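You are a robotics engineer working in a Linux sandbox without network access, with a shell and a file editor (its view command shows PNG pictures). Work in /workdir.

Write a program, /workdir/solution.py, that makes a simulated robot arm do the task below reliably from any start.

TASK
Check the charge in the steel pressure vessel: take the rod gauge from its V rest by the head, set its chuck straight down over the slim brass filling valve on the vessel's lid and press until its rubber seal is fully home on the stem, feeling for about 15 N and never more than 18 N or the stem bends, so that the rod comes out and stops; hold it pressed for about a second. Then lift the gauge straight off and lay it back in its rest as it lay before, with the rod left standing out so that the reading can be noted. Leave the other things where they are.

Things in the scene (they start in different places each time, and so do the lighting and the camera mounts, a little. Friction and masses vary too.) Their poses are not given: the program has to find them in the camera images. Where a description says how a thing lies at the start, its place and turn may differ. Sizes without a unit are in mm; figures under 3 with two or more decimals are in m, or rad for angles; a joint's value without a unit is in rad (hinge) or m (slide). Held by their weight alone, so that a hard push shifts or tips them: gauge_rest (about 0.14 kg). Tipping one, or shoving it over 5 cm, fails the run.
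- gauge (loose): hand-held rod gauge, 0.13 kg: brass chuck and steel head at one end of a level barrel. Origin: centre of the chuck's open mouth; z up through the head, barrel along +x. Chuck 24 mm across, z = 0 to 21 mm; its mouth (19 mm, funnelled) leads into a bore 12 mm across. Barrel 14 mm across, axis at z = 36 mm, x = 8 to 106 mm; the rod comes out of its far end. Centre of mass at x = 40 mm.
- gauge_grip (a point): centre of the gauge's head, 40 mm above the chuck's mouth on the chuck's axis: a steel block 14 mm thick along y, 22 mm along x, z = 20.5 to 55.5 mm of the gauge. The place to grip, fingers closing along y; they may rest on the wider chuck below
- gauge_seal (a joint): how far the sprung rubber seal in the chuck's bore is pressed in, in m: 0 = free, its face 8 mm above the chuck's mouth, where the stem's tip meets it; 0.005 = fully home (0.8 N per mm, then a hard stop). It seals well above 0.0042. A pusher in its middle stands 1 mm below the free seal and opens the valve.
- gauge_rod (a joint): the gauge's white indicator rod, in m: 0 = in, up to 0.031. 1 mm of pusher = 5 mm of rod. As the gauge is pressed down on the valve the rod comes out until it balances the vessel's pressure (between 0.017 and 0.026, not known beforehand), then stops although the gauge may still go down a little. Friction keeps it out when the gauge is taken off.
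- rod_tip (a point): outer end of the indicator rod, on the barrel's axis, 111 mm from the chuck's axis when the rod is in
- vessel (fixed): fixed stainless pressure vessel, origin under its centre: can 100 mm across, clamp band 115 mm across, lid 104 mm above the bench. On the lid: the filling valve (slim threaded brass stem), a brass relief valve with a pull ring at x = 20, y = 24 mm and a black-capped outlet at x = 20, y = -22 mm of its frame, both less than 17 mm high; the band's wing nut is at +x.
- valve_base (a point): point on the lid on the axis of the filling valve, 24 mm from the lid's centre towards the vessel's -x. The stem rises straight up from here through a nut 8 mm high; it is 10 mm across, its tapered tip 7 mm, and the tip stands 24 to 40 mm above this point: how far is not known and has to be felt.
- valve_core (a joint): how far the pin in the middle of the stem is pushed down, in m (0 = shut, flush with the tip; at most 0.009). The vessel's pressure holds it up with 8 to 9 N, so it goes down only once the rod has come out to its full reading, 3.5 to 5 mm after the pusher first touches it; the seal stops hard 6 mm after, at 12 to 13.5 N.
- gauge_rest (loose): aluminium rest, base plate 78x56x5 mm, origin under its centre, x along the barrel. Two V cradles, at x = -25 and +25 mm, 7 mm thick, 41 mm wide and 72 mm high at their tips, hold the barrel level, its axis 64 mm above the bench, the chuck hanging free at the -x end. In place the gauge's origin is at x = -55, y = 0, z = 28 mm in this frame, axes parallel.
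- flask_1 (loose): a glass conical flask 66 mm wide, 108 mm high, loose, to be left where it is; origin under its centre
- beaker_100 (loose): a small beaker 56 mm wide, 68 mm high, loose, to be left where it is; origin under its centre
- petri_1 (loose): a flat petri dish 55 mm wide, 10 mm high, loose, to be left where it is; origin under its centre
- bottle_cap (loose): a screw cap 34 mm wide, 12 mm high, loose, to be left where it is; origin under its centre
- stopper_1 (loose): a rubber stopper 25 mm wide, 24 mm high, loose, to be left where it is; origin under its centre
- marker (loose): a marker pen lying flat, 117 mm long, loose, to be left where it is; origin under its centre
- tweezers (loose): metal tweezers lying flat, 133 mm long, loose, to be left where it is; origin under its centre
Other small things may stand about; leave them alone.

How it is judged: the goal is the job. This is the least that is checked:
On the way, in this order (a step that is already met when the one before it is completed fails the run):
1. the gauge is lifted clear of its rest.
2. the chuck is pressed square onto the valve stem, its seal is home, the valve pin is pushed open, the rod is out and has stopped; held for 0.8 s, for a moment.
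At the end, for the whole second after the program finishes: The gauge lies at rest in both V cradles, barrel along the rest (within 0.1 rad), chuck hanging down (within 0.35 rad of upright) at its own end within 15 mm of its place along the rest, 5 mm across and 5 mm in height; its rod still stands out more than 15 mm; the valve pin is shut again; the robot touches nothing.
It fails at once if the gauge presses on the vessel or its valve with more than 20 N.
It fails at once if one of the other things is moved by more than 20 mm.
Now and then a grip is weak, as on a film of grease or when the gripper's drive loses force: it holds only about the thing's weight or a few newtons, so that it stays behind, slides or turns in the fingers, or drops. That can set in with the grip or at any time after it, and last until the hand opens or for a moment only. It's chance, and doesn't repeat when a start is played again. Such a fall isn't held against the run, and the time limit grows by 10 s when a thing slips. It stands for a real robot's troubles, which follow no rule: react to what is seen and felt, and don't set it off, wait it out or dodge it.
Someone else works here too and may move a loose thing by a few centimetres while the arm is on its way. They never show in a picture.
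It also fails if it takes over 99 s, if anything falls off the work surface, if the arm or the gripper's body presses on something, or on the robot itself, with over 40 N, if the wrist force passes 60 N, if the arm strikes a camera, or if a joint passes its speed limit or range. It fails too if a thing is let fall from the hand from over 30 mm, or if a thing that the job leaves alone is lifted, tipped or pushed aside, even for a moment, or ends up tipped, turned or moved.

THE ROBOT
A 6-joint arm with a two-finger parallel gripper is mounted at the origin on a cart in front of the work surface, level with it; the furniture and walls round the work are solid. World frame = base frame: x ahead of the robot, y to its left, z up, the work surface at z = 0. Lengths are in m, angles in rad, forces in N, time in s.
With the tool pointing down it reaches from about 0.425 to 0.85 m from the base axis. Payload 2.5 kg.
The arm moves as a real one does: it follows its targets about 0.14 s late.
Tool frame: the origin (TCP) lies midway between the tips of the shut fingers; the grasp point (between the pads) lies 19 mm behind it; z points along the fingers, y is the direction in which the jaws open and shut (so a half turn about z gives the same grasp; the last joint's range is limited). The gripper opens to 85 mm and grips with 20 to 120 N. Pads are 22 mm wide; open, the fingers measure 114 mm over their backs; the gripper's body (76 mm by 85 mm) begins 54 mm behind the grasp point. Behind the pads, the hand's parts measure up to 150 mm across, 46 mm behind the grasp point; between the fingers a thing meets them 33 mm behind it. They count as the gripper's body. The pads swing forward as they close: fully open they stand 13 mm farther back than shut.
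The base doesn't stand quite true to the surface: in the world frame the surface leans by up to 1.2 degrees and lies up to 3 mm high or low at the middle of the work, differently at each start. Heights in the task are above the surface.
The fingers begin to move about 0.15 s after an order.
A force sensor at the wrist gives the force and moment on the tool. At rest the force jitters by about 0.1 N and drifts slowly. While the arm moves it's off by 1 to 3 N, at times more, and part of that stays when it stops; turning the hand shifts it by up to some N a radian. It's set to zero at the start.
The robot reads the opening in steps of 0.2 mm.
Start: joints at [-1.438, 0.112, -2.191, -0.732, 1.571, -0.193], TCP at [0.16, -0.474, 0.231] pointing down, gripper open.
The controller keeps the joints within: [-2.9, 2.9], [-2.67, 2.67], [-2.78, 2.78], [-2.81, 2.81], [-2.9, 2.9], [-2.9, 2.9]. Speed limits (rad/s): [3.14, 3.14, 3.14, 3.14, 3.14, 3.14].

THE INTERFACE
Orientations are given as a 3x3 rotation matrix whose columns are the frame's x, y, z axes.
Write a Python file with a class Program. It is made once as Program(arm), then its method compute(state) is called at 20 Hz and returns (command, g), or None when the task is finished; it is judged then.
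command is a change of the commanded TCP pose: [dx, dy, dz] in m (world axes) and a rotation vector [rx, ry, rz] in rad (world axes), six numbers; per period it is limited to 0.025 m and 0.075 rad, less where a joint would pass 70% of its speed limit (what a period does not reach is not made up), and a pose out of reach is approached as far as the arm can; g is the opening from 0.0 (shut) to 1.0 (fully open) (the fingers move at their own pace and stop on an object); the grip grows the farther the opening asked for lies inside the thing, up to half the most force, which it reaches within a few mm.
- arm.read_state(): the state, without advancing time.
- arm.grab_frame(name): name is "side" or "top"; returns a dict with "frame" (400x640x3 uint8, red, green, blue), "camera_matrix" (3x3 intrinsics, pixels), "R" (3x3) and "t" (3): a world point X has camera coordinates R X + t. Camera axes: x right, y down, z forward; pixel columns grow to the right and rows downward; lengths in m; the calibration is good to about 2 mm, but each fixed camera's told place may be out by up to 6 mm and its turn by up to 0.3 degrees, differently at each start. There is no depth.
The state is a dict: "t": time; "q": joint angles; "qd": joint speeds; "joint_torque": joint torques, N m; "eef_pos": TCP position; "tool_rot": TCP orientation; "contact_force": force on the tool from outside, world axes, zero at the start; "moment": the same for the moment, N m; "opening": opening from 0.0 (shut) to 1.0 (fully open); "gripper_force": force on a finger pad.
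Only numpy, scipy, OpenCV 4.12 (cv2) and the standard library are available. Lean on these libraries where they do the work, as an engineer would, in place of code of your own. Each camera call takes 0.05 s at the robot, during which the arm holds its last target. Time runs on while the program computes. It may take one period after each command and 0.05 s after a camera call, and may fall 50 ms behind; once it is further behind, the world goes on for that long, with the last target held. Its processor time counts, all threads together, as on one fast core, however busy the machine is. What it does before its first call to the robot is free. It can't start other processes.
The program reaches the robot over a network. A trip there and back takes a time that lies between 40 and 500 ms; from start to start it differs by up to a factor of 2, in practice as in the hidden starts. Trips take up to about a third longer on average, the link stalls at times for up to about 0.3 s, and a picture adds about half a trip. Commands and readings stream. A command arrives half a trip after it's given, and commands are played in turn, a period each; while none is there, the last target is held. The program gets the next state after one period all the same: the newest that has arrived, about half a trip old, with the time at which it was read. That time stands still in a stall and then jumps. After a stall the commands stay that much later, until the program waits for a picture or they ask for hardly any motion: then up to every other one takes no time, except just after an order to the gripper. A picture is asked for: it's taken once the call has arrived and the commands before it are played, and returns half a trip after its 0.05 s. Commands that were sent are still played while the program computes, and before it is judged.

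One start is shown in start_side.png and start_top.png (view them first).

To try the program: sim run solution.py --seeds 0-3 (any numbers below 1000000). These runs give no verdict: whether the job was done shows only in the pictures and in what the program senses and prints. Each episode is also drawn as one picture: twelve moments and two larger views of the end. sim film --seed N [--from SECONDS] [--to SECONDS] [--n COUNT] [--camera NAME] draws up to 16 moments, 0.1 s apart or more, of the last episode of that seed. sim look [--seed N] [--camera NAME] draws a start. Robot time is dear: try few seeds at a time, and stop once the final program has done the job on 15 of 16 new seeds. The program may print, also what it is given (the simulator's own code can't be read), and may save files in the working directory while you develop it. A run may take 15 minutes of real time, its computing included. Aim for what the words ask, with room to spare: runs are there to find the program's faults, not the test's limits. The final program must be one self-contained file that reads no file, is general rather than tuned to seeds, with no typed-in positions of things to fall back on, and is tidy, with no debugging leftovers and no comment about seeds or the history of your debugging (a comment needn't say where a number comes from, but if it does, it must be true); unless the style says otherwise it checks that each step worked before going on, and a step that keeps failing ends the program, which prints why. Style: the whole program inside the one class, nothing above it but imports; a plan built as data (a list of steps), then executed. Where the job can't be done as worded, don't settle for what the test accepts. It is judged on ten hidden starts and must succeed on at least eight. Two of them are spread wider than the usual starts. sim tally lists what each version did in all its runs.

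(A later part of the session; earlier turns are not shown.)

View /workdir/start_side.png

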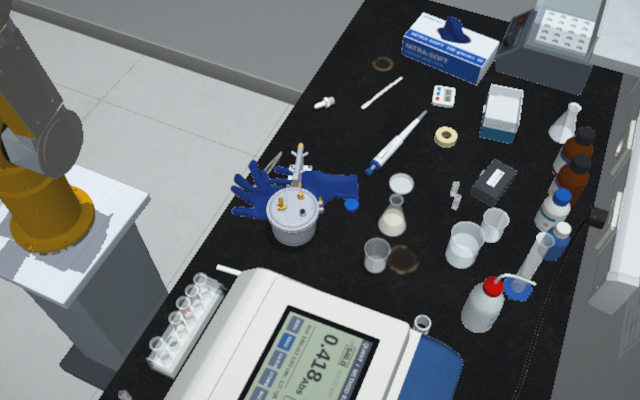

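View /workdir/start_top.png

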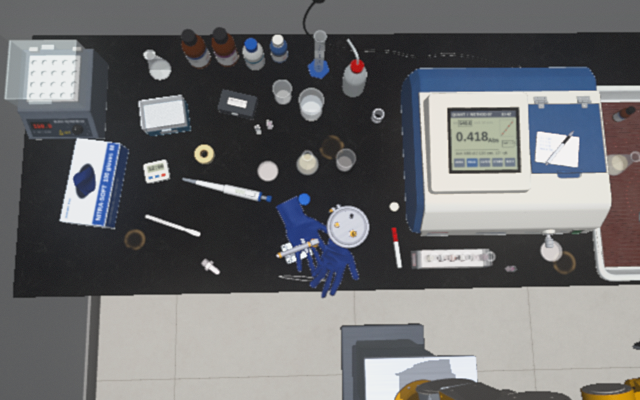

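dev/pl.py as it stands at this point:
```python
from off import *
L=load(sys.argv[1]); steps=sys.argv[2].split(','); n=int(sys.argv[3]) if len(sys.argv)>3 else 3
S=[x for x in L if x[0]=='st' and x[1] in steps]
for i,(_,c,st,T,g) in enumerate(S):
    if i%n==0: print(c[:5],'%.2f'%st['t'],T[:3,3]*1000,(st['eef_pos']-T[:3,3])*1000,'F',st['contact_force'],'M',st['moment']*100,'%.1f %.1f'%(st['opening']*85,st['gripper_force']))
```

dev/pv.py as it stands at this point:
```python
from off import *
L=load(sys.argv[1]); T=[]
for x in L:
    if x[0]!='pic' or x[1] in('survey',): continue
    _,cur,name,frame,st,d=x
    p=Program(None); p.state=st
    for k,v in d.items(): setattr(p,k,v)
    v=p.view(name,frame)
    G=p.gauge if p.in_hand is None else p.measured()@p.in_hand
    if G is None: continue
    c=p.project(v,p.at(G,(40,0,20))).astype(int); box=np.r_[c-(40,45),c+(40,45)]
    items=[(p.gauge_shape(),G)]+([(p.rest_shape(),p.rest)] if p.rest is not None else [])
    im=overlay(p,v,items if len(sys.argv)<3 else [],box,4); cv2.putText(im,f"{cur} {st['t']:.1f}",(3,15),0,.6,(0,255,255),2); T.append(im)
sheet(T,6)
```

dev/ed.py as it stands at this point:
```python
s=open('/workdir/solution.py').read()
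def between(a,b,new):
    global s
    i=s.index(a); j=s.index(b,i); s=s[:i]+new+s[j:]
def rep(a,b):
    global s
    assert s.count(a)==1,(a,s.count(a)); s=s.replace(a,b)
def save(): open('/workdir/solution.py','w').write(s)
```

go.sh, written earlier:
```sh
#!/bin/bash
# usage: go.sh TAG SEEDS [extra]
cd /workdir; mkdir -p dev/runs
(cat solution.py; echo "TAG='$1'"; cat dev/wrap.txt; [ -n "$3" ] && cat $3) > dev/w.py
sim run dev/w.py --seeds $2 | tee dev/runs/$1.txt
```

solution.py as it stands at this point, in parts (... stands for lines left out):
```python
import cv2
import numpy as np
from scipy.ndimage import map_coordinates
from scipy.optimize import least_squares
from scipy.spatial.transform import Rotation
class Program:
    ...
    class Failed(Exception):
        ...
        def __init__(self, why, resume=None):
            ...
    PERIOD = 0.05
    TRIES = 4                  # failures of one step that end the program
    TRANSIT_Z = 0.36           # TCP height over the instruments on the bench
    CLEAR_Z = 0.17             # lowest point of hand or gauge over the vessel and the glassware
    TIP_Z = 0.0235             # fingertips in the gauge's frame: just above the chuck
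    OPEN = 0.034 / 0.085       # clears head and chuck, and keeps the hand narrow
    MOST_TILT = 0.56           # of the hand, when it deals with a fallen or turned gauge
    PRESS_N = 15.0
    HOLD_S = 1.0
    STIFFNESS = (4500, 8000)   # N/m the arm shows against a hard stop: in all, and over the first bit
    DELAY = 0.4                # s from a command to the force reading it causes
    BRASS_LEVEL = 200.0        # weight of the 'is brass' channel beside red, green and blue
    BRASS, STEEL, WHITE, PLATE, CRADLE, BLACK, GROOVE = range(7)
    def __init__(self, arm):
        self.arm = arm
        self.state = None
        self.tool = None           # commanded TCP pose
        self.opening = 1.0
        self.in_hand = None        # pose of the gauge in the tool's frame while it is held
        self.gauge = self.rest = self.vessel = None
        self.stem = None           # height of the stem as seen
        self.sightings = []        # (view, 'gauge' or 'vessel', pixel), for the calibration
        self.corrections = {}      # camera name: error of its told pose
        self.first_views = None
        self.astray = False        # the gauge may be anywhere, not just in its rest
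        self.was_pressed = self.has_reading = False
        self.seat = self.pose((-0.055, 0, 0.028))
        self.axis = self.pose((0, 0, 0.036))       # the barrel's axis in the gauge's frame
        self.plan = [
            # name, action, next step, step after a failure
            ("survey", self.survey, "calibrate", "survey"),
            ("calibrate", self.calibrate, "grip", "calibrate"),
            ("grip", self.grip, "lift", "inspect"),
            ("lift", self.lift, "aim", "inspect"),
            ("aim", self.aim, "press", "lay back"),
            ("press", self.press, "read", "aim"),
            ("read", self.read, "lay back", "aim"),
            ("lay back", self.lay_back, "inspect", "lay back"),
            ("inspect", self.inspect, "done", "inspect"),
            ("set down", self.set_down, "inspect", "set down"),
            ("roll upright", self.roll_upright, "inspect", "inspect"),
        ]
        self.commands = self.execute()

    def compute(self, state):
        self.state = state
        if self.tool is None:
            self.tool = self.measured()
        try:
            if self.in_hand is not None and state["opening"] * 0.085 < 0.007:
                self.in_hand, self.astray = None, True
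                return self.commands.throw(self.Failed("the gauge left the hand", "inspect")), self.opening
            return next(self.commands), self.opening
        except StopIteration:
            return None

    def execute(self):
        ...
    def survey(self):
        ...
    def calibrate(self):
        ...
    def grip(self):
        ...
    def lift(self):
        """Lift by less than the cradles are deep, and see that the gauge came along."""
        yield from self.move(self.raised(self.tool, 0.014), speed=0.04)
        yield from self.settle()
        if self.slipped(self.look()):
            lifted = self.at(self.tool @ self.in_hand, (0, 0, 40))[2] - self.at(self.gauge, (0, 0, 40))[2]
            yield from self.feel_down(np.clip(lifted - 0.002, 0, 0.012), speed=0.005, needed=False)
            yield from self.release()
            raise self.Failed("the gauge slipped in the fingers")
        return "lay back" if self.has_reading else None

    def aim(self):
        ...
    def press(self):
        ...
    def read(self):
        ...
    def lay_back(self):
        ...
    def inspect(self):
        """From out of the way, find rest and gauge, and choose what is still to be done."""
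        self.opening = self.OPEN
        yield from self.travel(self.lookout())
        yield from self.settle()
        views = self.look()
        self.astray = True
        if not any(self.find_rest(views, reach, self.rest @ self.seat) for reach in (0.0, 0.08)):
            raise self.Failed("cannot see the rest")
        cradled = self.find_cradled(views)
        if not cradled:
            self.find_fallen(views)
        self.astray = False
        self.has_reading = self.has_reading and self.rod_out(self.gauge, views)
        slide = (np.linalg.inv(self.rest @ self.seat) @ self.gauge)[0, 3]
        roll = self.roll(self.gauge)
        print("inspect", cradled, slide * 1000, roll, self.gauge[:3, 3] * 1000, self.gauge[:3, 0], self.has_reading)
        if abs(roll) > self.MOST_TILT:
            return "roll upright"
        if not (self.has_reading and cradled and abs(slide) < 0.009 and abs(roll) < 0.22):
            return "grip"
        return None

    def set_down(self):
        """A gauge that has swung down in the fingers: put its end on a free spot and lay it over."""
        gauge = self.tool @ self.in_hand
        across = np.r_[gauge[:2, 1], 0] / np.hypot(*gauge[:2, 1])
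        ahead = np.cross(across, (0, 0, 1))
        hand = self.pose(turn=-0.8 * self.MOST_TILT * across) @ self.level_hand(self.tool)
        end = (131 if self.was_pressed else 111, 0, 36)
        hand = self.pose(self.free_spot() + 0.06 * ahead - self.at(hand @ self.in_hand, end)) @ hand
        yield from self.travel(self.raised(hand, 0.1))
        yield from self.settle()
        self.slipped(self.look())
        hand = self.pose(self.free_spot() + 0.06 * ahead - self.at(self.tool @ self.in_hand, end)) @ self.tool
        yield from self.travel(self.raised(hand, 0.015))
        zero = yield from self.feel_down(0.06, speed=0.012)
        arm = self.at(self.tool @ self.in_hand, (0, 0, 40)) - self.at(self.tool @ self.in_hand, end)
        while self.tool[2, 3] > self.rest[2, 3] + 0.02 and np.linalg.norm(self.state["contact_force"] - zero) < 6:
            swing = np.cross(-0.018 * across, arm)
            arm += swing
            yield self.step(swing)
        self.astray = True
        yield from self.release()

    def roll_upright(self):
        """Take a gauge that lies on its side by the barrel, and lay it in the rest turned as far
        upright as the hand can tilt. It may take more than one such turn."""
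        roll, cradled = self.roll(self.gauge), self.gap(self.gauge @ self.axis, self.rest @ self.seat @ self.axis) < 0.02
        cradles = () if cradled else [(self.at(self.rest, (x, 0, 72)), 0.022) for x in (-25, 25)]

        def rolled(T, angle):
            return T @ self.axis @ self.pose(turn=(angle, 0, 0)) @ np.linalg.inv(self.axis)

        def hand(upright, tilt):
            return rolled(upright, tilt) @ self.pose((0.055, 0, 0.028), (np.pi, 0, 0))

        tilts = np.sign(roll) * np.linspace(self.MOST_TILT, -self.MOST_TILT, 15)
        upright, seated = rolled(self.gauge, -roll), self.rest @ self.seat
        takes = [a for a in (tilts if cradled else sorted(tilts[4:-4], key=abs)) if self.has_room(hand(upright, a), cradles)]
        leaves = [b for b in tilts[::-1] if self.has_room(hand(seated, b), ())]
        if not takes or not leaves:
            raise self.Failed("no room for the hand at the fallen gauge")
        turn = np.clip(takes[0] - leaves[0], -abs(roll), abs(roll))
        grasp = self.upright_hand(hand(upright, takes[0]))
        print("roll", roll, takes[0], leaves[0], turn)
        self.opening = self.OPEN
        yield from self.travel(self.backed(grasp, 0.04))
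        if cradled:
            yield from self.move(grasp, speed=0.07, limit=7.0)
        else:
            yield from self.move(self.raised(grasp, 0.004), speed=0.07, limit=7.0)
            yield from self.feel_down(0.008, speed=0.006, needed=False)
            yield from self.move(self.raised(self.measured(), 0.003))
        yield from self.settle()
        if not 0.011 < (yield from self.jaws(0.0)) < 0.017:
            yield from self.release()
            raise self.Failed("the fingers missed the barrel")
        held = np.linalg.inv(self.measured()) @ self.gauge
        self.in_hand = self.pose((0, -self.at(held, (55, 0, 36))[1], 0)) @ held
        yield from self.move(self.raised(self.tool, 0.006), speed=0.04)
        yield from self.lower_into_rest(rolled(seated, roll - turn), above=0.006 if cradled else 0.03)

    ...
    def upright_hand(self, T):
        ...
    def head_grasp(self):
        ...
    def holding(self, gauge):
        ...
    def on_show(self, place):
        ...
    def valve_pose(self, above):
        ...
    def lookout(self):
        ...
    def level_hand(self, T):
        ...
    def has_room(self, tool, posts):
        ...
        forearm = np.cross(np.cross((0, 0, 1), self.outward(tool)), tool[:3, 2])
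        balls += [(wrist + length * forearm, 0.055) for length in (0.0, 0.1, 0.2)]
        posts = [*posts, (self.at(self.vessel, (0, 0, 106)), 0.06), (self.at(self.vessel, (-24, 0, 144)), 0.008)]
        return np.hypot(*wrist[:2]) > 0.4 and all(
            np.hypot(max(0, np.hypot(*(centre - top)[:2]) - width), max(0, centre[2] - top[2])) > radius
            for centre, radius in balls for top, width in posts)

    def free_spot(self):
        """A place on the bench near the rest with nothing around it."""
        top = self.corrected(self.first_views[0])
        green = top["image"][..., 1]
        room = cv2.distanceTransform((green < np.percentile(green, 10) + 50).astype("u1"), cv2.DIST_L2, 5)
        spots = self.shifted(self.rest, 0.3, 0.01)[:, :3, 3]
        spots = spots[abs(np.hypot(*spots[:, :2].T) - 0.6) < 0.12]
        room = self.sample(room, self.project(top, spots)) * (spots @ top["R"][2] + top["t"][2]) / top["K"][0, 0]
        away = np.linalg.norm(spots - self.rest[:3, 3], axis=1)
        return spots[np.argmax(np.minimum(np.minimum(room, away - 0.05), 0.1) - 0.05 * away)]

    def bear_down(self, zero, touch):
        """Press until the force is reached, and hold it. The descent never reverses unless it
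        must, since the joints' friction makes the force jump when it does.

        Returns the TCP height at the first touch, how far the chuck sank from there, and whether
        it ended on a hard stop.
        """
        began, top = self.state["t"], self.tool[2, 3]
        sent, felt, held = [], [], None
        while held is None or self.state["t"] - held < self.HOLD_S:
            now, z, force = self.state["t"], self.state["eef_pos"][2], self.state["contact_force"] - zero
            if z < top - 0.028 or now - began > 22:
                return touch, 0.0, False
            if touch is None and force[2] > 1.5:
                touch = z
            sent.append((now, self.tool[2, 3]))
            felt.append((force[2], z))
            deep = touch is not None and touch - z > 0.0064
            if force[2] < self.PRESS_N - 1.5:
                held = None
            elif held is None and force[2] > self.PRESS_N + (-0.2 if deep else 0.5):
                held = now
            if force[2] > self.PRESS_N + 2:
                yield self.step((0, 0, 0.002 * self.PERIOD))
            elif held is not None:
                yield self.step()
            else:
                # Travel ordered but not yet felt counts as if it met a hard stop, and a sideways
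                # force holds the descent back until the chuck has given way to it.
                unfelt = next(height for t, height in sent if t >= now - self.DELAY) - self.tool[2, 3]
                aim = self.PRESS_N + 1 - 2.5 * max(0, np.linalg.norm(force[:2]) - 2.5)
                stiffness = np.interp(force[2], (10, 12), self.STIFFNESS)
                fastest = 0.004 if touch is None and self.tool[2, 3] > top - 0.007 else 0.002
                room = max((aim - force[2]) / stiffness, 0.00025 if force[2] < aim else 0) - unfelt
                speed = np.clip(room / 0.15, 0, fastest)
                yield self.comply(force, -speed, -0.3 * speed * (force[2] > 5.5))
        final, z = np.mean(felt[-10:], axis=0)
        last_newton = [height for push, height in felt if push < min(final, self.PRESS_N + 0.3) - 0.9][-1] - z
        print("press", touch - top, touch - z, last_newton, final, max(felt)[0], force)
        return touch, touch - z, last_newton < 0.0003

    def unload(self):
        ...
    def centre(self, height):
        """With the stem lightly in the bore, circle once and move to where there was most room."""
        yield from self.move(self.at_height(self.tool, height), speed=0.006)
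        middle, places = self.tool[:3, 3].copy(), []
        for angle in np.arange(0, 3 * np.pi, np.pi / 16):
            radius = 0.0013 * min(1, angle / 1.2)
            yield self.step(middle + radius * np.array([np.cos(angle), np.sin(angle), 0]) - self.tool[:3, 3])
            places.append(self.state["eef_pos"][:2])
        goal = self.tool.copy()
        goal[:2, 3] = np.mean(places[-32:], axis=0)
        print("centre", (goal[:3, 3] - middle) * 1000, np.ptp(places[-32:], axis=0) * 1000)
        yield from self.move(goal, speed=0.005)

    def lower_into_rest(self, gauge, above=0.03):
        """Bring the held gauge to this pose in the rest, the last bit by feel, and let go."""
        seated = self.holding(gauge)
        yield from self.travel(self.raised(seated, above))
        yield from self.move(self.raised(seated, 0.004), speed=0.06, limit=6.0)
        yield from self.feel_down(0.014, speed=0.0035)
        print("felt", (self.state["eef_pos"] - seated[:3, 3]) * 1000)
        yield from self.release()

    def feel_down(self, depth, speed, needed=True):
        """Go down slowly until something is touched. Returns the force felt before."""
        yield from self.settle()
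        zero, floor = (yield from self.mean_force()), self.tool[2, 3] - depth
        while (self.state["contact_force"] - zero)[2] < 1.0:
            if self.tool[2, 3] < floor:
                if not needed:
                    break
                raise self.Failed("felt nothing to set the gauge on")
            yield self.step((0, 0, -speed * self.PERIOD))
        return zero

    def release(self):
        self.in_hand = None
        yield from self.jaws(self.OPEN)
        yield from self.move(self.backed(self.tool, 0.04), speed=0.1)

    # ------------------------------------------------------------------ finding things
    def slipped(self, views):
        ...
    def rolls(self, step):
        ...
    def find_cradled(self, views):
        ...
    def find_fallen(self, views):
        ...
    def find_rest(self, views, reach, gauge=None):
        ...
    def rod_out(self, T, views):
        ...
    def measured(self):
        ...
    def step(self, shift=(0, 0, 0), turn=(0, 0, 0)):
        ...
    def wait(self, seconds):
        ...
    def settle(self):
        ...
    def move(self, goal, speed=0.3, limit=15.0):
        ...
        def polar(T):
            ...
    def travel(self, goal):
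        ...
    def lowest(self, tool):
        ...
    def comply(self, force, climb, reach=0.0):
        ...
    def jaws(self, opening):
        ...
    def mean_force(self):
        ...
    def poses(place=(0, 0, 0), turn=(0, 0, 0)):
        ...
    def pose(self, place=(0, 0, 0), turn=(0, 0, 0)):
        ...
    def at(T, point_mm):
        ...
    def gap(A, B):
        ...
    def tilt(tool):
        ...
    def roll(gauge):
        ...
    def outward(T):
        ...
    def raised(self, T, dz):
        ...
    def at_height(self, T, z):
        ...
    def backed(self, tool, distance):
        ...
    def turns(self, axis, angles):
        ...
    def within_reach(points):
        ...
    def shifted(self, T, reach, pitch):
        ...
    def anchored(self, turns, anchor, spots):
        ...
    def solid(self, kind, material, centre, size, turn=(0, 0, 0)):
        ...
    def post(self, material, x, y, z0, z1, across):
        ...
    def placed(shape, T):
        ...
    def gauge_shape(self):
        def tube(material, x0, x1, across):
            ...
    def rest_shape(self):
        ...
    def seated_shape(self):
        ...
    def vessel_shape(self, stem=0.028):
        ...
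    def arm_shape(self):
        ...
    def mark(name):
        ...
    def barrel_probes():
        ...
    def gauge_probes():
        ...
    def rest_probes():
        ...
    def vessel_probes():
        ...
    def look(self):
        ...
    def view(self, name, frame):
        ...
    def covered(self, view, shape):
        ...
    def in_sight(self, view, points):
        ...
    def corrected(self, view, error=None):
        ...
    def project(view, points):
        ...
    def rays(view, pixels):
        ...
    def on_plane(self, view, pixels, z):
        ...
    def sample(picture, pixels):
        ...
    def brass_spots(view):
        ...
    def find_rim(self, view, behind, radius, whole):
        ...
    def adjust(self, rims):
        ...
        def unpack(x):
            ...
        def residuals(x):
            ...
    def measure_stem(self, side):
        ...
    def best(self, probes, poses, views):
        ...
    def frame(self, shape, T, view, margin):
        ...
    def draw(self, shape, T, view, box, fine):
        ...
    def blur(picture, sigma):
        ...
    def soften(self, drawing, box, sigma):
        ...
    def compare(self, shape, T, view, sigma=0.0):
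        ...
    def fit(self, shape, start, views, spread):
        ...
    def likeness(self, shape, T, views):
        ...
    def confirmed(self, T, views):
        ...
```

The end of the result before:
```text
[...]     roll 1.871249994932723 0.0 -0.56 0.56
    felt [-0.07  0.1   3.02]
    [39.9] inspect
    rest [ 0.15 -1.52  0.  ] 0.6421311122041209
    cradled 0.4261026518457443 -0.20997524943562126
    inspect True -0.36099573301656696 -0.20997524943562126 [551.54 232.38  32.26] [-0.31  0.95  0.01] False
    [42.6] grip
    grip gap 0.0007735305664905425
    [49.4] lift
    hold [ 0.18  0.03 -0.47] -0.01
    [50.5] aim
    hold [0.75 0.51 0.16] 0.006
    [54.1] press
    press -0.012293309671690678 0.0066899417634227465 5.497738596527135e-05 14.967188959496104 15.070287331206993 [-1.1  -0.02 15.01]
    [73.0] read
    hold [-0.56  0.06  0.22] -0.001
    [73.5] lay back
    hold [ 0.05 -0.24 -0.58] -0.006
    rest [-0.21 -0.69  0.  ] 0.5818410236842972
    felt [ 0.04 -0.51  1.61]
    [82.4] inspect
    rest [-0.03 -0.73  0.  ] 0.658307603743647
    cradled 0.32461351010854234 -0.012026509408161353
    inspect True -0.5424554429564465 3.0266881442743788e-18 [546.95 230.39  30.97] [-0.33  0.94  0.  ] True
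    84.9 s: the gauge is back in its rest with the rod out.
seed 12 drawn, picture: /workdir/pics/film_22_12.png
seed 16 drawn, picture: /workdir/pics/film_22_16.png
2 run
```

```bash
cd /workdir/dev; python3 pl.py runs/e_188*.pkl 'roll upright' 3 | sed -n 18,60p; echo; python3 pl.py runs/e_5bd*.pkl 'roll upright' 3 | sed -n 20,100p; python3 pv.py runs/e_188*.pkl
```

View /workdir/pics/film_22_16.png

```text
roll  24.27 [556.95 475.57  32.53] [-2.33 -0.77 11.98] F [-0.12 -0.38 -0.77] M [ 2.73  1.64 -0.11] 34.1 0.0
roll  24.43 [556.85 475.31  22.57] [ 0.52  1.21 22.3 ] F [0.11 0.01 0.97] M [ 5.2  -1.92  0.98] 34.1 0.0
roll  24.57 [556.77 475.09  14.5 ] [-0.18  0.59 21.19] F [-0.01  0.09  0.75] M [ 3.21  1.63 -0.77] 34.1 0.0
roll  24.73 [556.73 475.    11.18] [-0.41  0.1  13.55] F [0.49 0.11 1.05] M [ 3.53  2.06 -0.53] 34.1 0.0
roll  24.88 [556.73 475.    11.18] [-0.62 -0.27  4.47] F [-0.04  0.85  0.22] M [ 3.1   1.12 -0.68] 34.1 0.0
roll  25.03 [556.73 475.    11.18] [-0.71 -0.43 -0.5 ] F [ 0.22 -0.02 -0.31] M [4.36 1.63 0.94] 34.1 0.0
roll  25.18 [556.73 475.    11.18] [-0.31 -0.12 -0.51] F [0.1  0.31 0.  ] M [3.89 0.01 0.34] 34.1 0.0
roll  25.33 [556.45 474.89  10.64] [0. 0. 0.] F [-0.   -0.16  0.05] M [ 3.88  0.01 -0.05] 34.1 0.0
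roll  25.47 [556.45 474.89  10.64] [ 0.05 -0.01  0.05] F [-0.09 -0.1   0.13] M [ 3.78 -0.61  1.01] 34.1 0.0
roll  25.63 [556.45 474.89  10.34] [ 0.08 -0.    0.35] F [0.18 0.06 0.4 ] M [2.82 0.03 0.36] 34.1 0.0
roll  25.78 [556.45 474.89   9.44] [-0.09 -0.07  0.89] F [-0.14  0.16  0.27] M [ 2.21 -0.54 -0.06] 34.1 0.0
roll  25.93 [556.45 474.89   8.54] [-0.09 -0.09  1.71] F [-0.09  0.34  0.45] M [ 1.91 -0.6  -0.34] 34.1 0.0
roll  26.07 [556.45 474.89   7.64] [-0.34 -0.26  1.61] F [0.02 0.32 0.09] M [ 2.58 -0.25 -0.19] 34.1 0.0
roll  26.23 [556.45 474.89   6.74] [-0.45 -0.3   1.45] F [ 0.17 -0.05  0.29] M [4.41 0.07 0.42] 34.1 0.0
roll  26.38 [556.45 474.89   5.84] [-0.26 -0.19  1.64] F [-0.    0.03  0.26] M [5.01 0.93 0.23] 34.1 0.0
roll  26.52 [556.45 474.89   4.94] [-0.24 -0.2   1.67] F [ 0.27 -0.02  0.31] M [ 2.92  0.71 -0.3 ] 34.1 0.0
roll  26.68 [556.45 474.89   4.04] [-0.2  -0.16  1.7 ] F [0.04 0.05 0.5 ] M [3.93 0.97 0.1 ] 34.1 0.0
roll  26.83 [556.45 474.89   3.14] [-0.21 -0.16  1.7 ] F [ 0.19 -0.14  0.5 ] M [ 2.82 -0.06  0.31] 34.1 0.0
roll  26.98 [556.41 474.84   3.68] [-0.13 -0.12  0.27] F [0.23 0.1  0.25] M [ 3.04 -0.6   0.69] 34.1 0.0
roll  27.13 [556.28 474.72   6.95] [-0.01 -0.02 -3.92] F [0.22 0.3  0.41] M [3.28 0.86 0.37] 34.1 0.0
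roll  27.28 [556.28 474.72   6.95] [-0.11 -0.07 -4.55] F [ 0.21 -0.08  0.03] M [ 1.54  1.42 -1.12] 34.1 0.0
roll  27.43 [556.28 474.72   6.95] [ 0.47  0.43 -1.19] F [0.15 0.21 0.99] M [3.37 0.04 0.48] 34.1 0.0
roll  27.58 [556.28 474.72   6.95] [ 0.04  0.1  -0.49] F [-0.32 -0.11 -0.12] M [2.89 0.12 0.12] 34.1 0.0
roll  27.73 [556.09 474.64   6.33] [0. 0. 0.] F [-0.07  0.    0.08] M [2.21 0.43 0.82] 34.1 0.0
roll  27.88 [556.09 474.64   6.33] [0.01 0.03 0.22] F [-0.12 -0.07  0.11] M [ 3.    0.43 -1.23] 34.1 0.0
roll  28.03 [556.09 474.64   6.33] [-0.04  0.05  0.26] F [-0.01  0.07  0.1 ] M [ 2.89  0.2  -0.72] 34.1 0.0
roll  28.18 [556.09 474.64   6.33] [ 0.07 -0.11  0.26] F [-0.01 -0.08  0.18] M [ 2.98  0.81 -0.22] 16.9 0.0
roll  28.33 [556.09 474.64   6.33] [0.22 0.01 0.58] F [0.44 0.14 0.68] M [ 6.56 -3.52 -1.28] 10.6 59.2
roll  28.48 [556.09 474.64   6.33] [0.22 0.01 0.56] F [0.36 0.28 1.05] M [ 7.64 -2.9  -0.88] 10.6 59.2
roll  28.62 [556.09 474.64   6.33] [ 0.23 -0.    0.58] F [0.31 0.27 0.93] M [ 8.08 -3.63 -1.93] 10.6 59.2
roll  28.78 [556.09 474.64   6.33] [ 0.09 -0.12  0.35] F [0.56 0.08 0.24] M [ 2.73 -1.29 -0.91] 14.2 0.4
roll  28.93 [556.09 474.64   6.33] [ 0.2  -0.02  0.55] F [0.21 0.2  0.53] M [ 2.97 -0.05 -1.81] 33.5 0.0
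roll  29.08 [556.09 474.64   6.33] [ 0.13 -0.09  0.43] F [0.21 0.26 0.35] M [ 3.05  0.23 -0.14] 34.1 0.0
roll  29.23 [556.16 474.79  12.58] [-0.04 -0.32 -5.99] F [-0.12  0.13  0.14] M [ 2.22  0.97 -0.7 ] 34.1 0.0
roll  29.38 [556.32 475.13  26.33] [ -0.18  -0.64 -19.71] F [0.11 0.05 0.23] M [ 3.69  1.12 -0.07] 34.1 0.0
roll  29.53 [556.47 475.47  40.07] [ -0.93  -1.38 -30.34] F [ 0.18  0.64 -0.07] M [ 1.57  1.07 -2.01] 34.1 0.0
roll  29.68 [556.54 475.62  46.32] [  0.01  -0.88 -24.09] F [-0.08 -0.62 -0.82] M [ 2.48 -1.41 -1.07] 34.1 0.0
roll  33.34 [421.37 346.68 200.13] [-4.17 -3.83  0.18] F [0.14 0.13 0.08] M [-0.05  0.4  -0.32] 34.1 0.0
roll  33.48 [439.67 363.43 196.15] [-22.47 -20.55   4.16] F [ 0.15  0.22 -0.02] M [ 0.3   1.09 -0.55] 34.1 0.0
roll  33.64 [467.47 389.16 190.08] [-47.14 -44.1    9.33] F [-0.43 -0.06 -0.2 ] M [-7.02  5.96 -0.07] 34.1 0.0
roll  33.79 [498.88 418.68 183.18] [-62.83 -59.47  13.41] F [ 0.61 -2.75  1.07] M [-2.6   5.04 -0.11] 34.1 0.0
roll  33.93 [528.18 446.65 176.69] [-68.11 -65.44  14.09] F [ 0.98 -1.57  1.05] M [0.73 3.07 1.36] 34.1 0.0
roll  34.09 [549.79 467.54 171.88] [-57.6  -56.41  10.83] F [ 2.66  1.15 -0.05] M [3.15 0.51 0.89] 34.1 0.0

roll  27.98 [690.87 142.58 158.48] [-7.68 14.09 11.1 ] F [0.18 1.67 0.03] M [ 4.24 -2.9   1.12] 34.1 0.0
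roll  28.12 [690.87 142.58 130.51] [-1.95  2.86 39.03] F [ 0.69  0.29 -0.97] M [ 1.87 -3.25  1.62] 34.1 0.0
roll  28.27 [690.87 142.58  95.96] [-0.15  0.94 71.49] F [0.06 2.01 1.53] M [ 7.59 -1.07  1.46] 34.1 0.0
roll  28.43 [690.87 142.58  64.7 ] [ 0.63  0.95 84.51] F [-1.26  1.75  0.29] M [ 6.35 -2.18  0.85] 34.1 0.0
roll  28.58 [690.87 142.58  46.6 ] [ 0.02  0.87 68.57] F [ 0.43  1.46 -1.05] M [ 4.91 -3.24  2.21] 34.1 0.0
roll  28.73 [690.84 142.54  43.65] [-0.58  0.87 38.75] F [0.6  0.5  0.39] M [ 5.56 -2.44  0.76] 34.1 0.0
roll  28.88 [690.75 142.35  36.85] [-1.88  0.92 17.42] F [ 0.79  1.39 -0.97] M [ 5.79 -1.53  1.19] 34.1 0.0
roll  29.03 [690.62 142.08  27.2 ] [-1.45  0.9  16.74] F [-0.26  0.95 -0.7 ] M [ 5.75 -0.33  2.46] 34.1 0.0
roll  29.18 [690.49 141.8   17.56] [ 1.11  1.05 25.42] F [0.19 1.23 1.5 ] M [ 5.4  -1.5   1.13] 34.1 0.0
roll  29.33 [690.4  141.61  10.76] [ 0.14  0.74 22.16] F [ 0.71  1.18 -0.04] M [ 6.06 -1.07  0.79] 34.1 0.0
roll  29.48 [690.38 141.57   9.21] [-0.23  0.41 13.31] F [-0.56  1.06  0.68] M [ 6.13 -0.43  2.  ] 34.1 0.0
roll  29.62 [690.38 141.57   9.21] [-0.51  0.12  4.97] F [-0.28  1.17  0.16] M [ 5.29 -0.67  0.64] 34.1 0.0
roll  29.77 [690.38 141.57   9.21] [-0.66  0.01  0.24] F [-0.08  0.63 -0.16] M [ 5.64 -0.88  1.31] 34.1 0.0
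roll  29.93 [690.38 141.57   9.21] [-0.06  0.06  0.41] F [0.23 0.54 0.42] M [ 5.31 -1.46  0.35] 34.1 0.0
roll  30.07 [690.24 141.63   9.51] [0.03 0.   0.04] F [0.1  0.88 0.05] M [ 6.07 -2.27  0.5 ] 34.1 0.0
roll  30.22 [690.24 141.63   9.51] [ 0.   -0.02 -0.  ] F [0.03 0.79 0.1 ] M [ 4.36 -1.19  0.87] 34.1 0.0
roll  30.38 [690.24 141.63   8.91] [-0.04 -0.    0.47] F [-0.07  0.58  0.29] M [ 5.22 -0.14  2.03] 34.1 0.0
roll  30.52 [690.24 141.63   8.01] [-0.09 -0.03  1.22] F [0.01 0.77 0.23] M [ 6.24 -1.1  -0.12] 34.1 0.0
roll  30.68 [690.24 141.63   7.11] [-0.11  0.01  1.98] F [0.23 0.49 0.22] M [ 6.21 -2.48  1.47] 34.1 0.0
roll  30.82 [690.24 141.63   6.21] [-0.44 -0.01  1.75] F [0.08 0.57 0.37] M [ 5.48 -1.57  2.45] 34.1 0.0
roll  30.98 [690.24 141.63   5.31] [-0.44 -0.04  1.71] F [0.1  0.77 0.33] M [ 4.74 -2.16  1.3 ] 34.1 0.0
roll  31.12 [690.24 141.63   4.41] [-0.29 -0.03  1.92] F [0.4  0.84 0.28] M [ 6.24 -2.83  1.51] 34.1 0.0
roll  31.28 [690.24 141.63   3.51] [-0.26  0.    1.91] F [0.09 0.77 0.48] M [ 5.7  -1.72  1.03] 34.1 0.0
roll  31.43 [690.24 141.63   2.61] [-0.25 -0.01  1.91] F [0.08 0.79 0.28] M [ 5.95 -2.31  1.24] 34.1 0.0
roll  31.58 [690.24 141.63   1.71] [-0.22 -0.02  1.94] F [0.17 0.87 0.24] M [ 5.9  -1.37  1.62] 34.1 0.0
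roll  31.72 [690.08 141.62   4.85] [-0.07 -0.   -2.02] F [0.43 0.95 0.25] M [ 6.27 -3.27  1.59] 34.1 0.0
roll  31.88 [690.02 141.61   6.05] [ 0.16 -0.01 -3.67] F [-6.5  -0.18  7.72] M [-15.17 147.39   3.59] 34.1 3.6
roll  32.03 [690.02 141.61   6.05] [ 0.17  0.   -3.69] F [-8.57 -0.59  9.91] M [-19.51 193.32   5.13] 34.1 4.8
roll  32.18 [690.02 141.61   6.05] [ 0.7   0.07 -1.04] F [0.57 0.4  0.7 ] M [ 5.85 -1.61  1.47] 34.1 0.0
roll  32.33 [690.02 141.61   6.05] [ 0.02 -0.04 -0.82] F [0.26 0.83 0.16] M [ 6.31 -0.82  1.29] 34.1 0.0
roll  32.48 [689.9  141.54   5.46] [0. 0. 0.] F [0.27 0.83 0.01] M [ 5.12 -1.13  2.15] 34.1 0.0
roll  32.62 [689.9  141.54   5.46] [-0.05  0.04  0.13] F [0.1  0.98 0.12] M [ 6.11 -2.09  1.95] 34.1 0.0
roll  32.78 [689.9  141.54   5.46] [-0.1   0.04  0.17] F [0.21 0.74 0.1 ] M [ 4.52 -1.96  1.61] 34.1 0.0
roll  32.92 [689.9  141.54   5.46] [-0.08  0.07  0.25] F [0.13 0.72 0.05] M [ 4.99 -1.88  1.09] 23.3 0.0
roll  33.07 [689.9  141.54   5.46] [0.04 0.04 0.44] F [0.45 0.8  1.06] M [ 6.06 -8.    0.93] 11.2 59.3
roll  33.23 [689.9  141.54   7.58] [ 0.02  0.08 -1.69] F [0.38 0.77 0.66] M [ 3.87 -4.97  1.15] 11.2 59.3
roll  33.38 [689.9  141.54  11.46] [ 0.05  0.06 -5.54] F [0.41 0.67 0.6 ] M [ 4.77 -5.29  1.42] 11.2 59.3
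roll  33.52 [689.9  141.54  23.21] [ -0.19   0.04 -17.24] F [ 0.85  0.91 -0.85] M [ 7.64 -9.37  1.44] 11.2 59.2
roll  33.68 [689.9  141.54  52.57] [ -0.53   0.07 -43.09] F [ 0.48  1.38 -0.78] M [ 7.18 -3.34  1.69] 11.2 59.1
roll  33.83 [689.9  141.54  90.73] [ -1.15  -0.06 -76.27] F [ 0.54  0.99 -2.54] M [ 7.5  -1.21  1.93] 11.2 59.1
roll  33.98 [689.9  141.54 128.9 ] [ -1.05  -0.04 -93.92] F [ 0.08  1.08 -1.96] M [ 7.24 -5.05  1.39] 11.2 59.1
roll  34.13 [689.9  141.54 158.26] [ -0.3    0.08 -88.68] F [ 0.43  1.58 -2.47] M [ 7.93 -2.93  1.69] 11.2 59.1
roll  34.28 [689.9  141.54 170.  ] [ -0.65   0.11 -61.81] F [ 0.88  2.56 -1.92] M [ 9.17 -2.9  -0.09] 11.2 59.1
roll  34.42 [683.21 149.77 170.14] [  6.43  -8.15 -28.06] F [0.9  1.59 0.3 ] M [ 8.21 -4.37  0.3 ] 11.2 59.1
roll  34.58 [665.24 170.58 170.51] [ 24.76 -28.89  -3.75] F [-0.05  1.53  0.15] M [ 7.95 -1.38  1.53] 11.2 59.1
roll  34.73 [639.08 197.9  171.02] [ 49.1  -55.6   -0.67] F [ 1.52 -1.35 -0.15] M [ -3.53 -10.23   2.84] 11.2 59.1
roll  34.88 [608.28 226.18 171.6 ] [ 67.35 -69.    -2.12] F [-0.34  1.09  0.29] M [ 3.06 -2.93  1.83] 11.2 59.1
roll  35.02 [577.12 251.11 172.16] [ 78.81 -70.72  -1.76] F [ 0.76 -0.88 -0.89] M [7.28 8.71 2.36] 11.2 59.1
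roll  35.18 [550.43 269.87 172.64] [ 79.71 -64.    -4.38] F [-2.37  5.02 -3.82] M [29.37 43.59  7.16] 11.2 59.1
roll  35.33 [533.25 280.79 172.94] [ 83.8  -60.1    2.92] F [ 1.14  1.91 -0.27] M [ 9.93 14.11  4.1 ] 11.2 59.1
roll  35.48 [529.56 283.02 171.59] [ 56.4  -37.29   2.6 ] F [ 0.74  1.96 -2.16] M [ 4.05 41.29  4.7 ] 11.2 59.1
roll  35.62 [529.56 283.02 154.13] [ 28.8  -17.1   20.35] F [-1.03  0.85  0.18] M [-3.5  50.63  5.91] 11.2 59.1
roll  35.78 [529.56 283.02 126.4 ] [ 8.52 -4.2  48.02] F [ 0.26  1.55 -0.28] M [-9.31 57.29  6.87] 11.2 59.1
roll  35.93 [529.56 283.02 100.72] [ 2.58 -0.29 73.46] F [0.02 1.24 0.13] M [-11.36  50.61   5.62] 11.2 59.1
roll  36.08 [529.56 283.02  89.42] [ 1.67 -0.07 70.61] F [ 0.47  1.45 -0.41] M [-12.32  51.41   4.88] 11.2 59.1
roll  36.23 [529.56 283.02  85.91] [ 1.73 -0.07 47.58] F [-0.38  1.29 -0.77] M [-14.18  53.96   6.16] 11.2 59.1
roll  36.38 [529.56 283.02  77.92] [ 1.39 -0.2  29.79] F [ 0.66  2.17 -2.06] M [-14.6  56.6   3.9] 11.2 59.1
roll  36.52 [529.56 283.02  69.29] [ 0.86 -0.39 22.66] F [-0.44  1.27 -2.37] M [-14.03  57.44   3.37] 11.2 59.1
roll  36.67 [529.56 283.02  63.86] [ 1.01  0.03 24.9 ] F [ 0.07  1.28 -0.76] M [-11.98  50.71   4.81] 11.2 59.1
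roll  36.83 [529.56 283.02  63.42] [ 0.56  0.15 17.55] F [-0.25  1.24 -1.38] M [-12.18  52.61   6.3 ] 11.2 59.1
roll  36.98 [529.56 283.02  63.42] [0.07 0.09 7.6 ] F [-0.5   1.28 -1.77] M [-13.27  54.65   4.1 ] 11.2 59.1
roll  37.13 [529.56 283.02  63.42] [-0.18  0.01  1.3 ] F [ 0.23  1.33 -1.26] M [-13.61  54.98   5.09] 11.2 59.1
roll  37.27 [529.56 283.02  63.42] [-0.08  0.07  0.4 ] F [-0.17  1.02 -1.13] M [-13.13  52.9    5.16] 11.2 59.1
roll  37.42 [529.55 283.12  63.91] [0.01 0.   0.05] F [-0.05  1.09 -1.05] M [-13.79  53.22   4.33] 11.2 59.1
roll  37.56 [529.55 283.12  63.91] [ 0.02 -0.    0.05] F [-0.1   1.01 -0.98] M [-13.29  52.58   4.16] 11.2 59.1
roll  37.69 [529.55 283.12  63.38] [-0.08 -0.    0.38] F [-0.17  1.25 -0.88] M [-12.45  54.12   4.34] 11.2 59.1
roll  37.88 [529.55 283.12  62.86] [-0.12 -0.03  0.77] F [-0.04  0.84 -0.88] M [-13.96  52.7    4.32] 11.2 59.1
roll  38.02 [529.55 283.12  62.33] [-0.11 -0.04  1.31] F [-0.01  0.82 -0.99] M [-12.98  52.56   3.47] 11.2 59.1
roll  38.17 [529.55 283.12  61.81] [-0.13 -0.03  1.47] F [-0.13  0.79 -1.01] M [-13.    54.66   4.92] 11.2 59.1
roll  38.33 [529.55 283.12  61.28] [-0.09 -0.03  1.6 ] F [-0.6   0.83 -0.4 ] M [-13.6   53.24   2.68] 11.2 59.2
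roll  38.48 [529.55 283.12  60.93] [-0.06  0.01  1.51] F [-0.7   0.8   0.01] M [-12.47  53.02   3.47] 11.2 59.2
roll  38.62 [529.55 283.12  60.93] [-0.08 -0.02  0.96] F [-0.56  0.87 -0.09] M [-13.67  51.8    4.65] 11.2 59.2
roll  38.77 [529.55 283.12  60.93] [0.05 0.04 0.75] F [-0.82  0.94  1.15] M [-10.64  42.74   4.75] 11.2 59.3
roll  38.93 [529.55 283.12  60.93] [0.25 0.12 0.66] F [-1.42  0.74  3.32] M [-7.33 27.73  5.64] 11.2 59.5
roll  39.08 [529.55 283.12  60.93] [-0.08 -0.01 -0.28] F [-0.34  1.24  0.18] M [-10.19  40.41   4.77] 25.8 0.0
roll  39.23 [529.55 283.12  60.93] [-0.06 -0.02 -0.22] F [-0.4   1.16  0.09] M [-10.33  38.2    5.42] 34.1 0.0
roll  39.38 [528.26 282.7   63.09] [ 1.24  0.41 -2.36] F [-0.12  1.22  0.3 ] M [-10.07  39.83   5.21] 34.1 0.0
roll  39.53 [522.88 280.94  72.12] [  6.59   2.16 -11.43] F [-0.15  1.12  0.25] M [-10.06  40.66   5.69] 34.1 0.0
roll  39.67 [516.03 278.66  83.64] [ 12.94   4.22 -23.24] F [ 0.4   1.61 -0.23] M [-9.41 38.86  4.75] 34.1 0.0
roll  39.83 [510.67 276.86  92.67] [ 14.57   4.71 -27.52] F [-0.25  1.   -0.85] M [-9.78 40.66  4.81] 34.1 0.0
```

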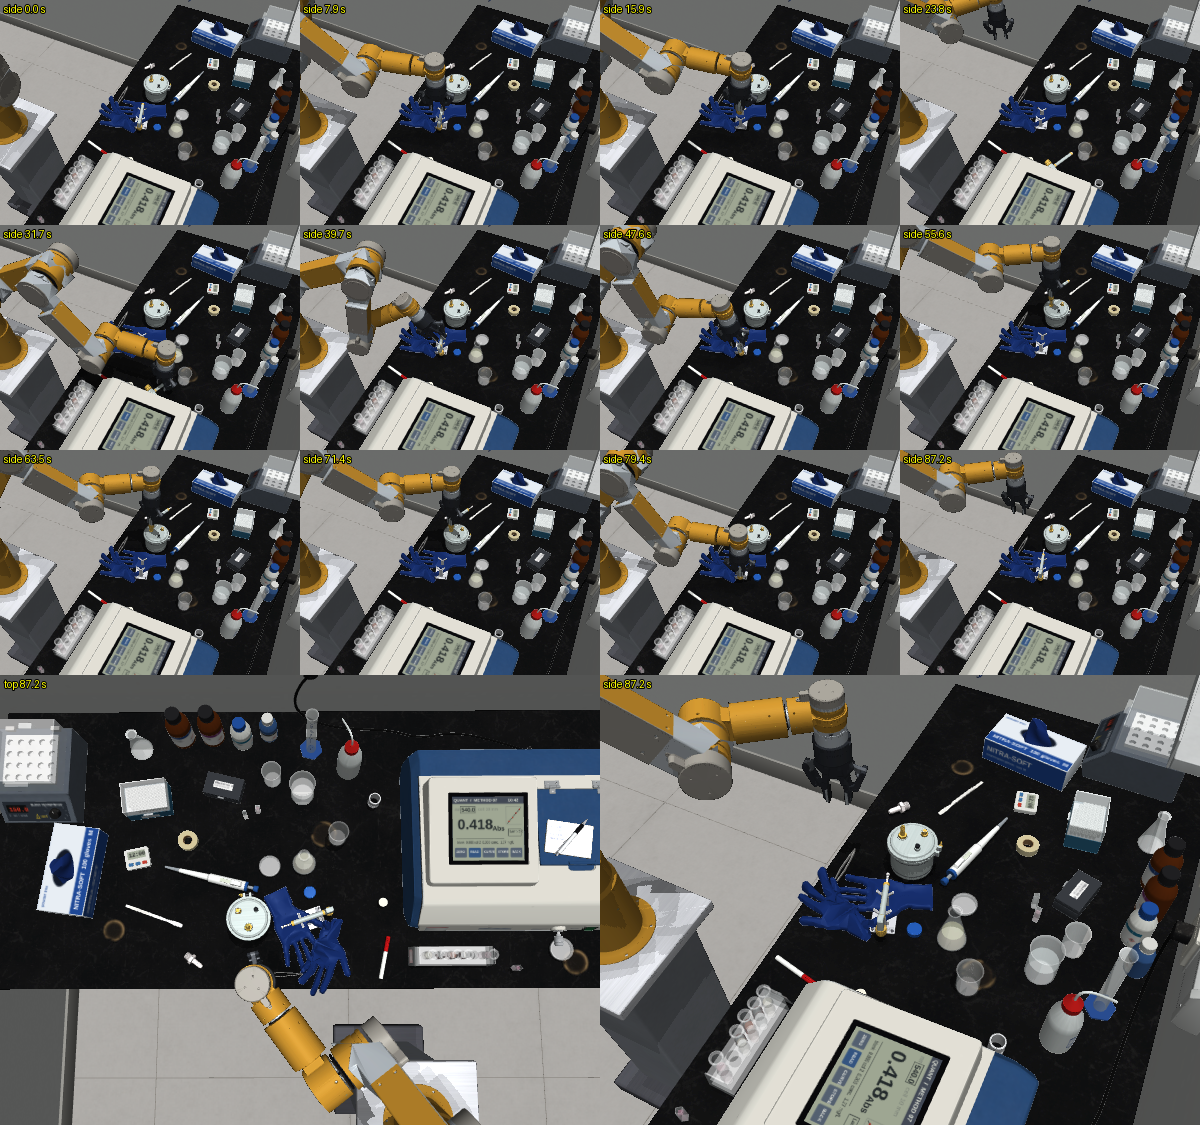

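```bash
cd /workdir/dev; python3 - <<'E'
from ed import *
between('    def feel_down(','    def release(','''    def feel_down(self, depth, speed):
        """Go down slowly, at most this far. Returns whether something was touched."""
        yield from self.settle()
        zero, floor = (yield from self.mean_force()), self.tool[2, 3] - depth
        for _ in range(round((depth / speed + self.DELAY) / self.PERIOD)):
            if (self.state["contact_force"] - zero)[2] > 1.0:
                return True
            yield self.step((0, 0, max(-speed * self.PERIOD, floor - self.tool[2, 3])))
        return False

''')
rep(", speed=0.005, needed=False)",", speed=0.005)")
rep('''        yield from self.feel_down(0.014, speed=0.0035)
''','''        if not (yield from self.feel_down(0.014, speed=0.0035)):
            yield from self.move(self.raised(self.tool, 0.04), speed=0.1)
            raise self.Failed("the cradles were not felt", "lay back")
''')
rep('''            yield from self.feel_down(0.008, speed=0.006, needed=False)
            yield from self.move(self.raised(self.measured(), 0.003))
''','''            if (yield from self.feel_down(0.007, speed=0.005)):
                yield from self.move(self.raised(self.measured(), 0.003))
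''')
rep("if not 0.011 < (yield from self.jaws(0.0)) < 0.017:","if not 0.008 < (yield from self.jaws(0.0)) < 0.017:")
rep('state["opening"] * 0.085 < 0.007','state["opening"] * 0.085 < 0.006')
between('    def set_down(','    def roll_upright(','''    def set_down(self):
        """A gauge that has swung down in the fingers: stand its end on a free spot and lay it over."""
        across = (self.tool @ self.in_hand)[:3, 1] * (1, 1, 0)
        across /= np.linalg.norm(across)
        ahead = np.cross(across, (0, 0, 1))
        spot, end = self.free_spot(ahead) + 0.06 * ahead, (131 if self.was_pressed else 111, 0, 36)

        def over_spot(hand, height):
            return self.pose(spot + (0, 0, height) - self.at(hand @ self.in_hand, end)) @ hand

        yield from self.travel(over_spot(self.pose(turn=-0.4 * across) @ self.level_hand(self.tool), 0.06))
        yield from self.settle()
        self.slipped(self.look())
        yield from self.move(over_spot(self.tool, 0.025), speed=0.1)
        zero = self.state["contact_force"]
        yield from self.feel_down(0.05, speed=0.01)
        lever = self.at(self.tool @ self.in_hand, (0, 0, 40)) - self.at(self.tool @ self.in_hand, end)
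        while self.tool[2, 3] > spot[2] + 0.025 and np.linalg.norm(self.state["contact_force"] - zero) < 6:
            swing = np.cross(-0.015 * across, lever)
            lever += swing
            yield self.step(swing)
        self.astray = True
        yield from self.release()

''')
between('    def free_spot(','    def bear_down(','''    def free_spot(self, ahead):
        """A place on the bench with the most room for the gauge pointing `ahead` and the hand behind it."""
        top = self.corrected(self.first_views[0])
        green = top["image"][..., 1]
        free = cv2.distanceTransform((green < np.percentile(green, 10) + 50).astype("u1"), cv2.DIST_L2, 5)
        spots = self.shifted(self.rest, 0.3, 0.01)[:, :3, 3]
        spots = spots[abs(np.hypot(*spots[:, :2].T) - 0.62) < 0.12]
        strip = spots + np.multiply.outer((0.06, 0, -0.06, -0.12), ahead)[:, None]
        room = self.sample(free, self.project(top, strip)) * (strip @ top["R"][2] + top["t"][2]) / top["K"][0, 0]
        from_rest = np.linalg.norm(strip - self.rest[:3, 3], axis=2)
        return spots[np.argmax(np.minimum(room, from_rest - 0.05).min(axis=0).clip(max=0.07) - 0.03 * from_rest[1])]

''')
save()
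E
sed -i 's/self.free_spot()/self.free_spot(np.array([0,1.,0]))/' inj_drop.txt
cat > inj_weak.txt <<'E'

_B2 = Program
class Program(_B2):
    injected=False
    def aim(self):
        if not self.injected:
            self.injected=True
            G=self.on_show(self.free_spot(np.array([0,1.,0]))+(0,-.03,.10))
            yield from self.travel(self.holding(G))
            yield from self.settle()
            w=0.0115; M0=self.state['moment'].copy(); n=0
            for i in range(160):
                f=self.state['gripper_force']
                w+=np.clip((f-WEAK)*0.000004,-0.00001,0.00006); self.opening=w/0.085
                if i%5==0: print('w %.2f open %.2f f %.1f'%(w*1000,self.state['opening']*85,f),(self.state['moment']-M0)*100)
                n+=np.linalg.norm(self.state['moment']-M0)>0.04
                if n>8: break
                yield self.step()
            self.look()
            self.opening=0.
            yield from self.wait(.5)
        return (yield from super().aim())
WEAK=1.5
E
cd ..; dev/go.sh f 12 dev/inj_weak.txt | grep -v 'shown\|rod \[\|score\|adjust'
```

```text
seed 12: ran (65.69 s, 0.91 s of it while the program computed)
  peaks (forces smoothed over 0.04 s; joint_speed as a share of its limit): {'wrist_N': 14.95, 'joint_speed': 0.27}
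  printed:
    [0.0] survey
    /workdir/dev/runs/f_188ac8f3.pkl
    [0.0] calibrate
    stem 0.028000000000000008
    [6.2] grip
    grip gap 0.0020602547051404943
    [11.2] lift
    hold [1.94 0.05 0.71] 0.012
    [12.2] aim
    w 11.56 open 13.01 f 61.5 [0. 0. 0.]
    w 11.86 open 13.01 f 61.5 [ 0.64 -0.95 -0.38]
    w 12.16 open 13.01 f 61.5 [ 0.94 -1.05  0.95]
    w 12.46 open 13.01 f 61.5 [ 1.16 -0.76  1.71]
    w 12.76 open 13.01 f 61.5 [1.05 0.38 0.  ]
    w 13.06 open 13.01 f 61.5 [ 1.04  0.48 -0.43]
    w 13.36 open 13.20 f 49.9 [ 1.63  0.26 -0.99]
    w 13.66 open 13.40 f 35.0 [1.35 1.52 0.37]
    w 13.96 open 13.60 f 20.5 [ 1.3   0.59 -0.18]
    w 14.15 open 13.80 f 5.1 [1.38 0.17 0.4 ]
    w 14.13 open 14.19 f 0.0 [ 5.77 -0.3   0.44]
    19.6 s, aim: the gauge left the hand
    [19.6] inspect
    rest [-0.4  -0.38  0.  ] 0.8021500956669663
    cradled 0.00025045945719687706 3.024569085256033
    fallen [688.28 146.55  11.74] 0.8032123625507706 [np.float64(0.4204795895042445), np.float64(0.3416777888763995), np.float64(0.1569475639342604), np.float64(0.05041529527461953)]
    inspect False -8.533095370455657 -0.00994049267285754 [688.28 146.55  11.74] [ 0.48  0.83 -0.27] False
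    [23.7] grip
    grip gap 0.000751603961067031
    [32.1] lift
    hold [0.02 0.27 0.29] -0.029
    [33.3] aim
    hold [ 0.51 -0.82 -0.8 ] -0.018
    [37.5] press
    press -0.009400421221321204 0.006639353965063238 2.1974019124404442e-05 15.43108864863304 15.54878769837994 [-1.18 -0.05 15.5 ]
    [53.2] read
    hold [ 0.35 -0.43 -0.2 ] -0.016
    [53.7] lay back
    hold [ 0.4   0.74 -0.37] -0.016
    rest [ 0.24 -0.04  0.  ] 0.8134786001656685
    felt [ 0.68 -0.3   3.44]
    [61.0] inspect
    rest [ 0.18 -0.94  0.  ] 0.7706580725276645
    cradled 0.4276388177748502 0.05107106926311249
    inspect True 1.6233552404004148 3.875330817137312e-18 [607.52 181.62  34.11] [0.29 0.96 0.01] True
    63.6 s: the gauge is back in its rest with the rod out.
seed 12 drawn, picture: /workdir/pics/film_23_12.png
1 run
```

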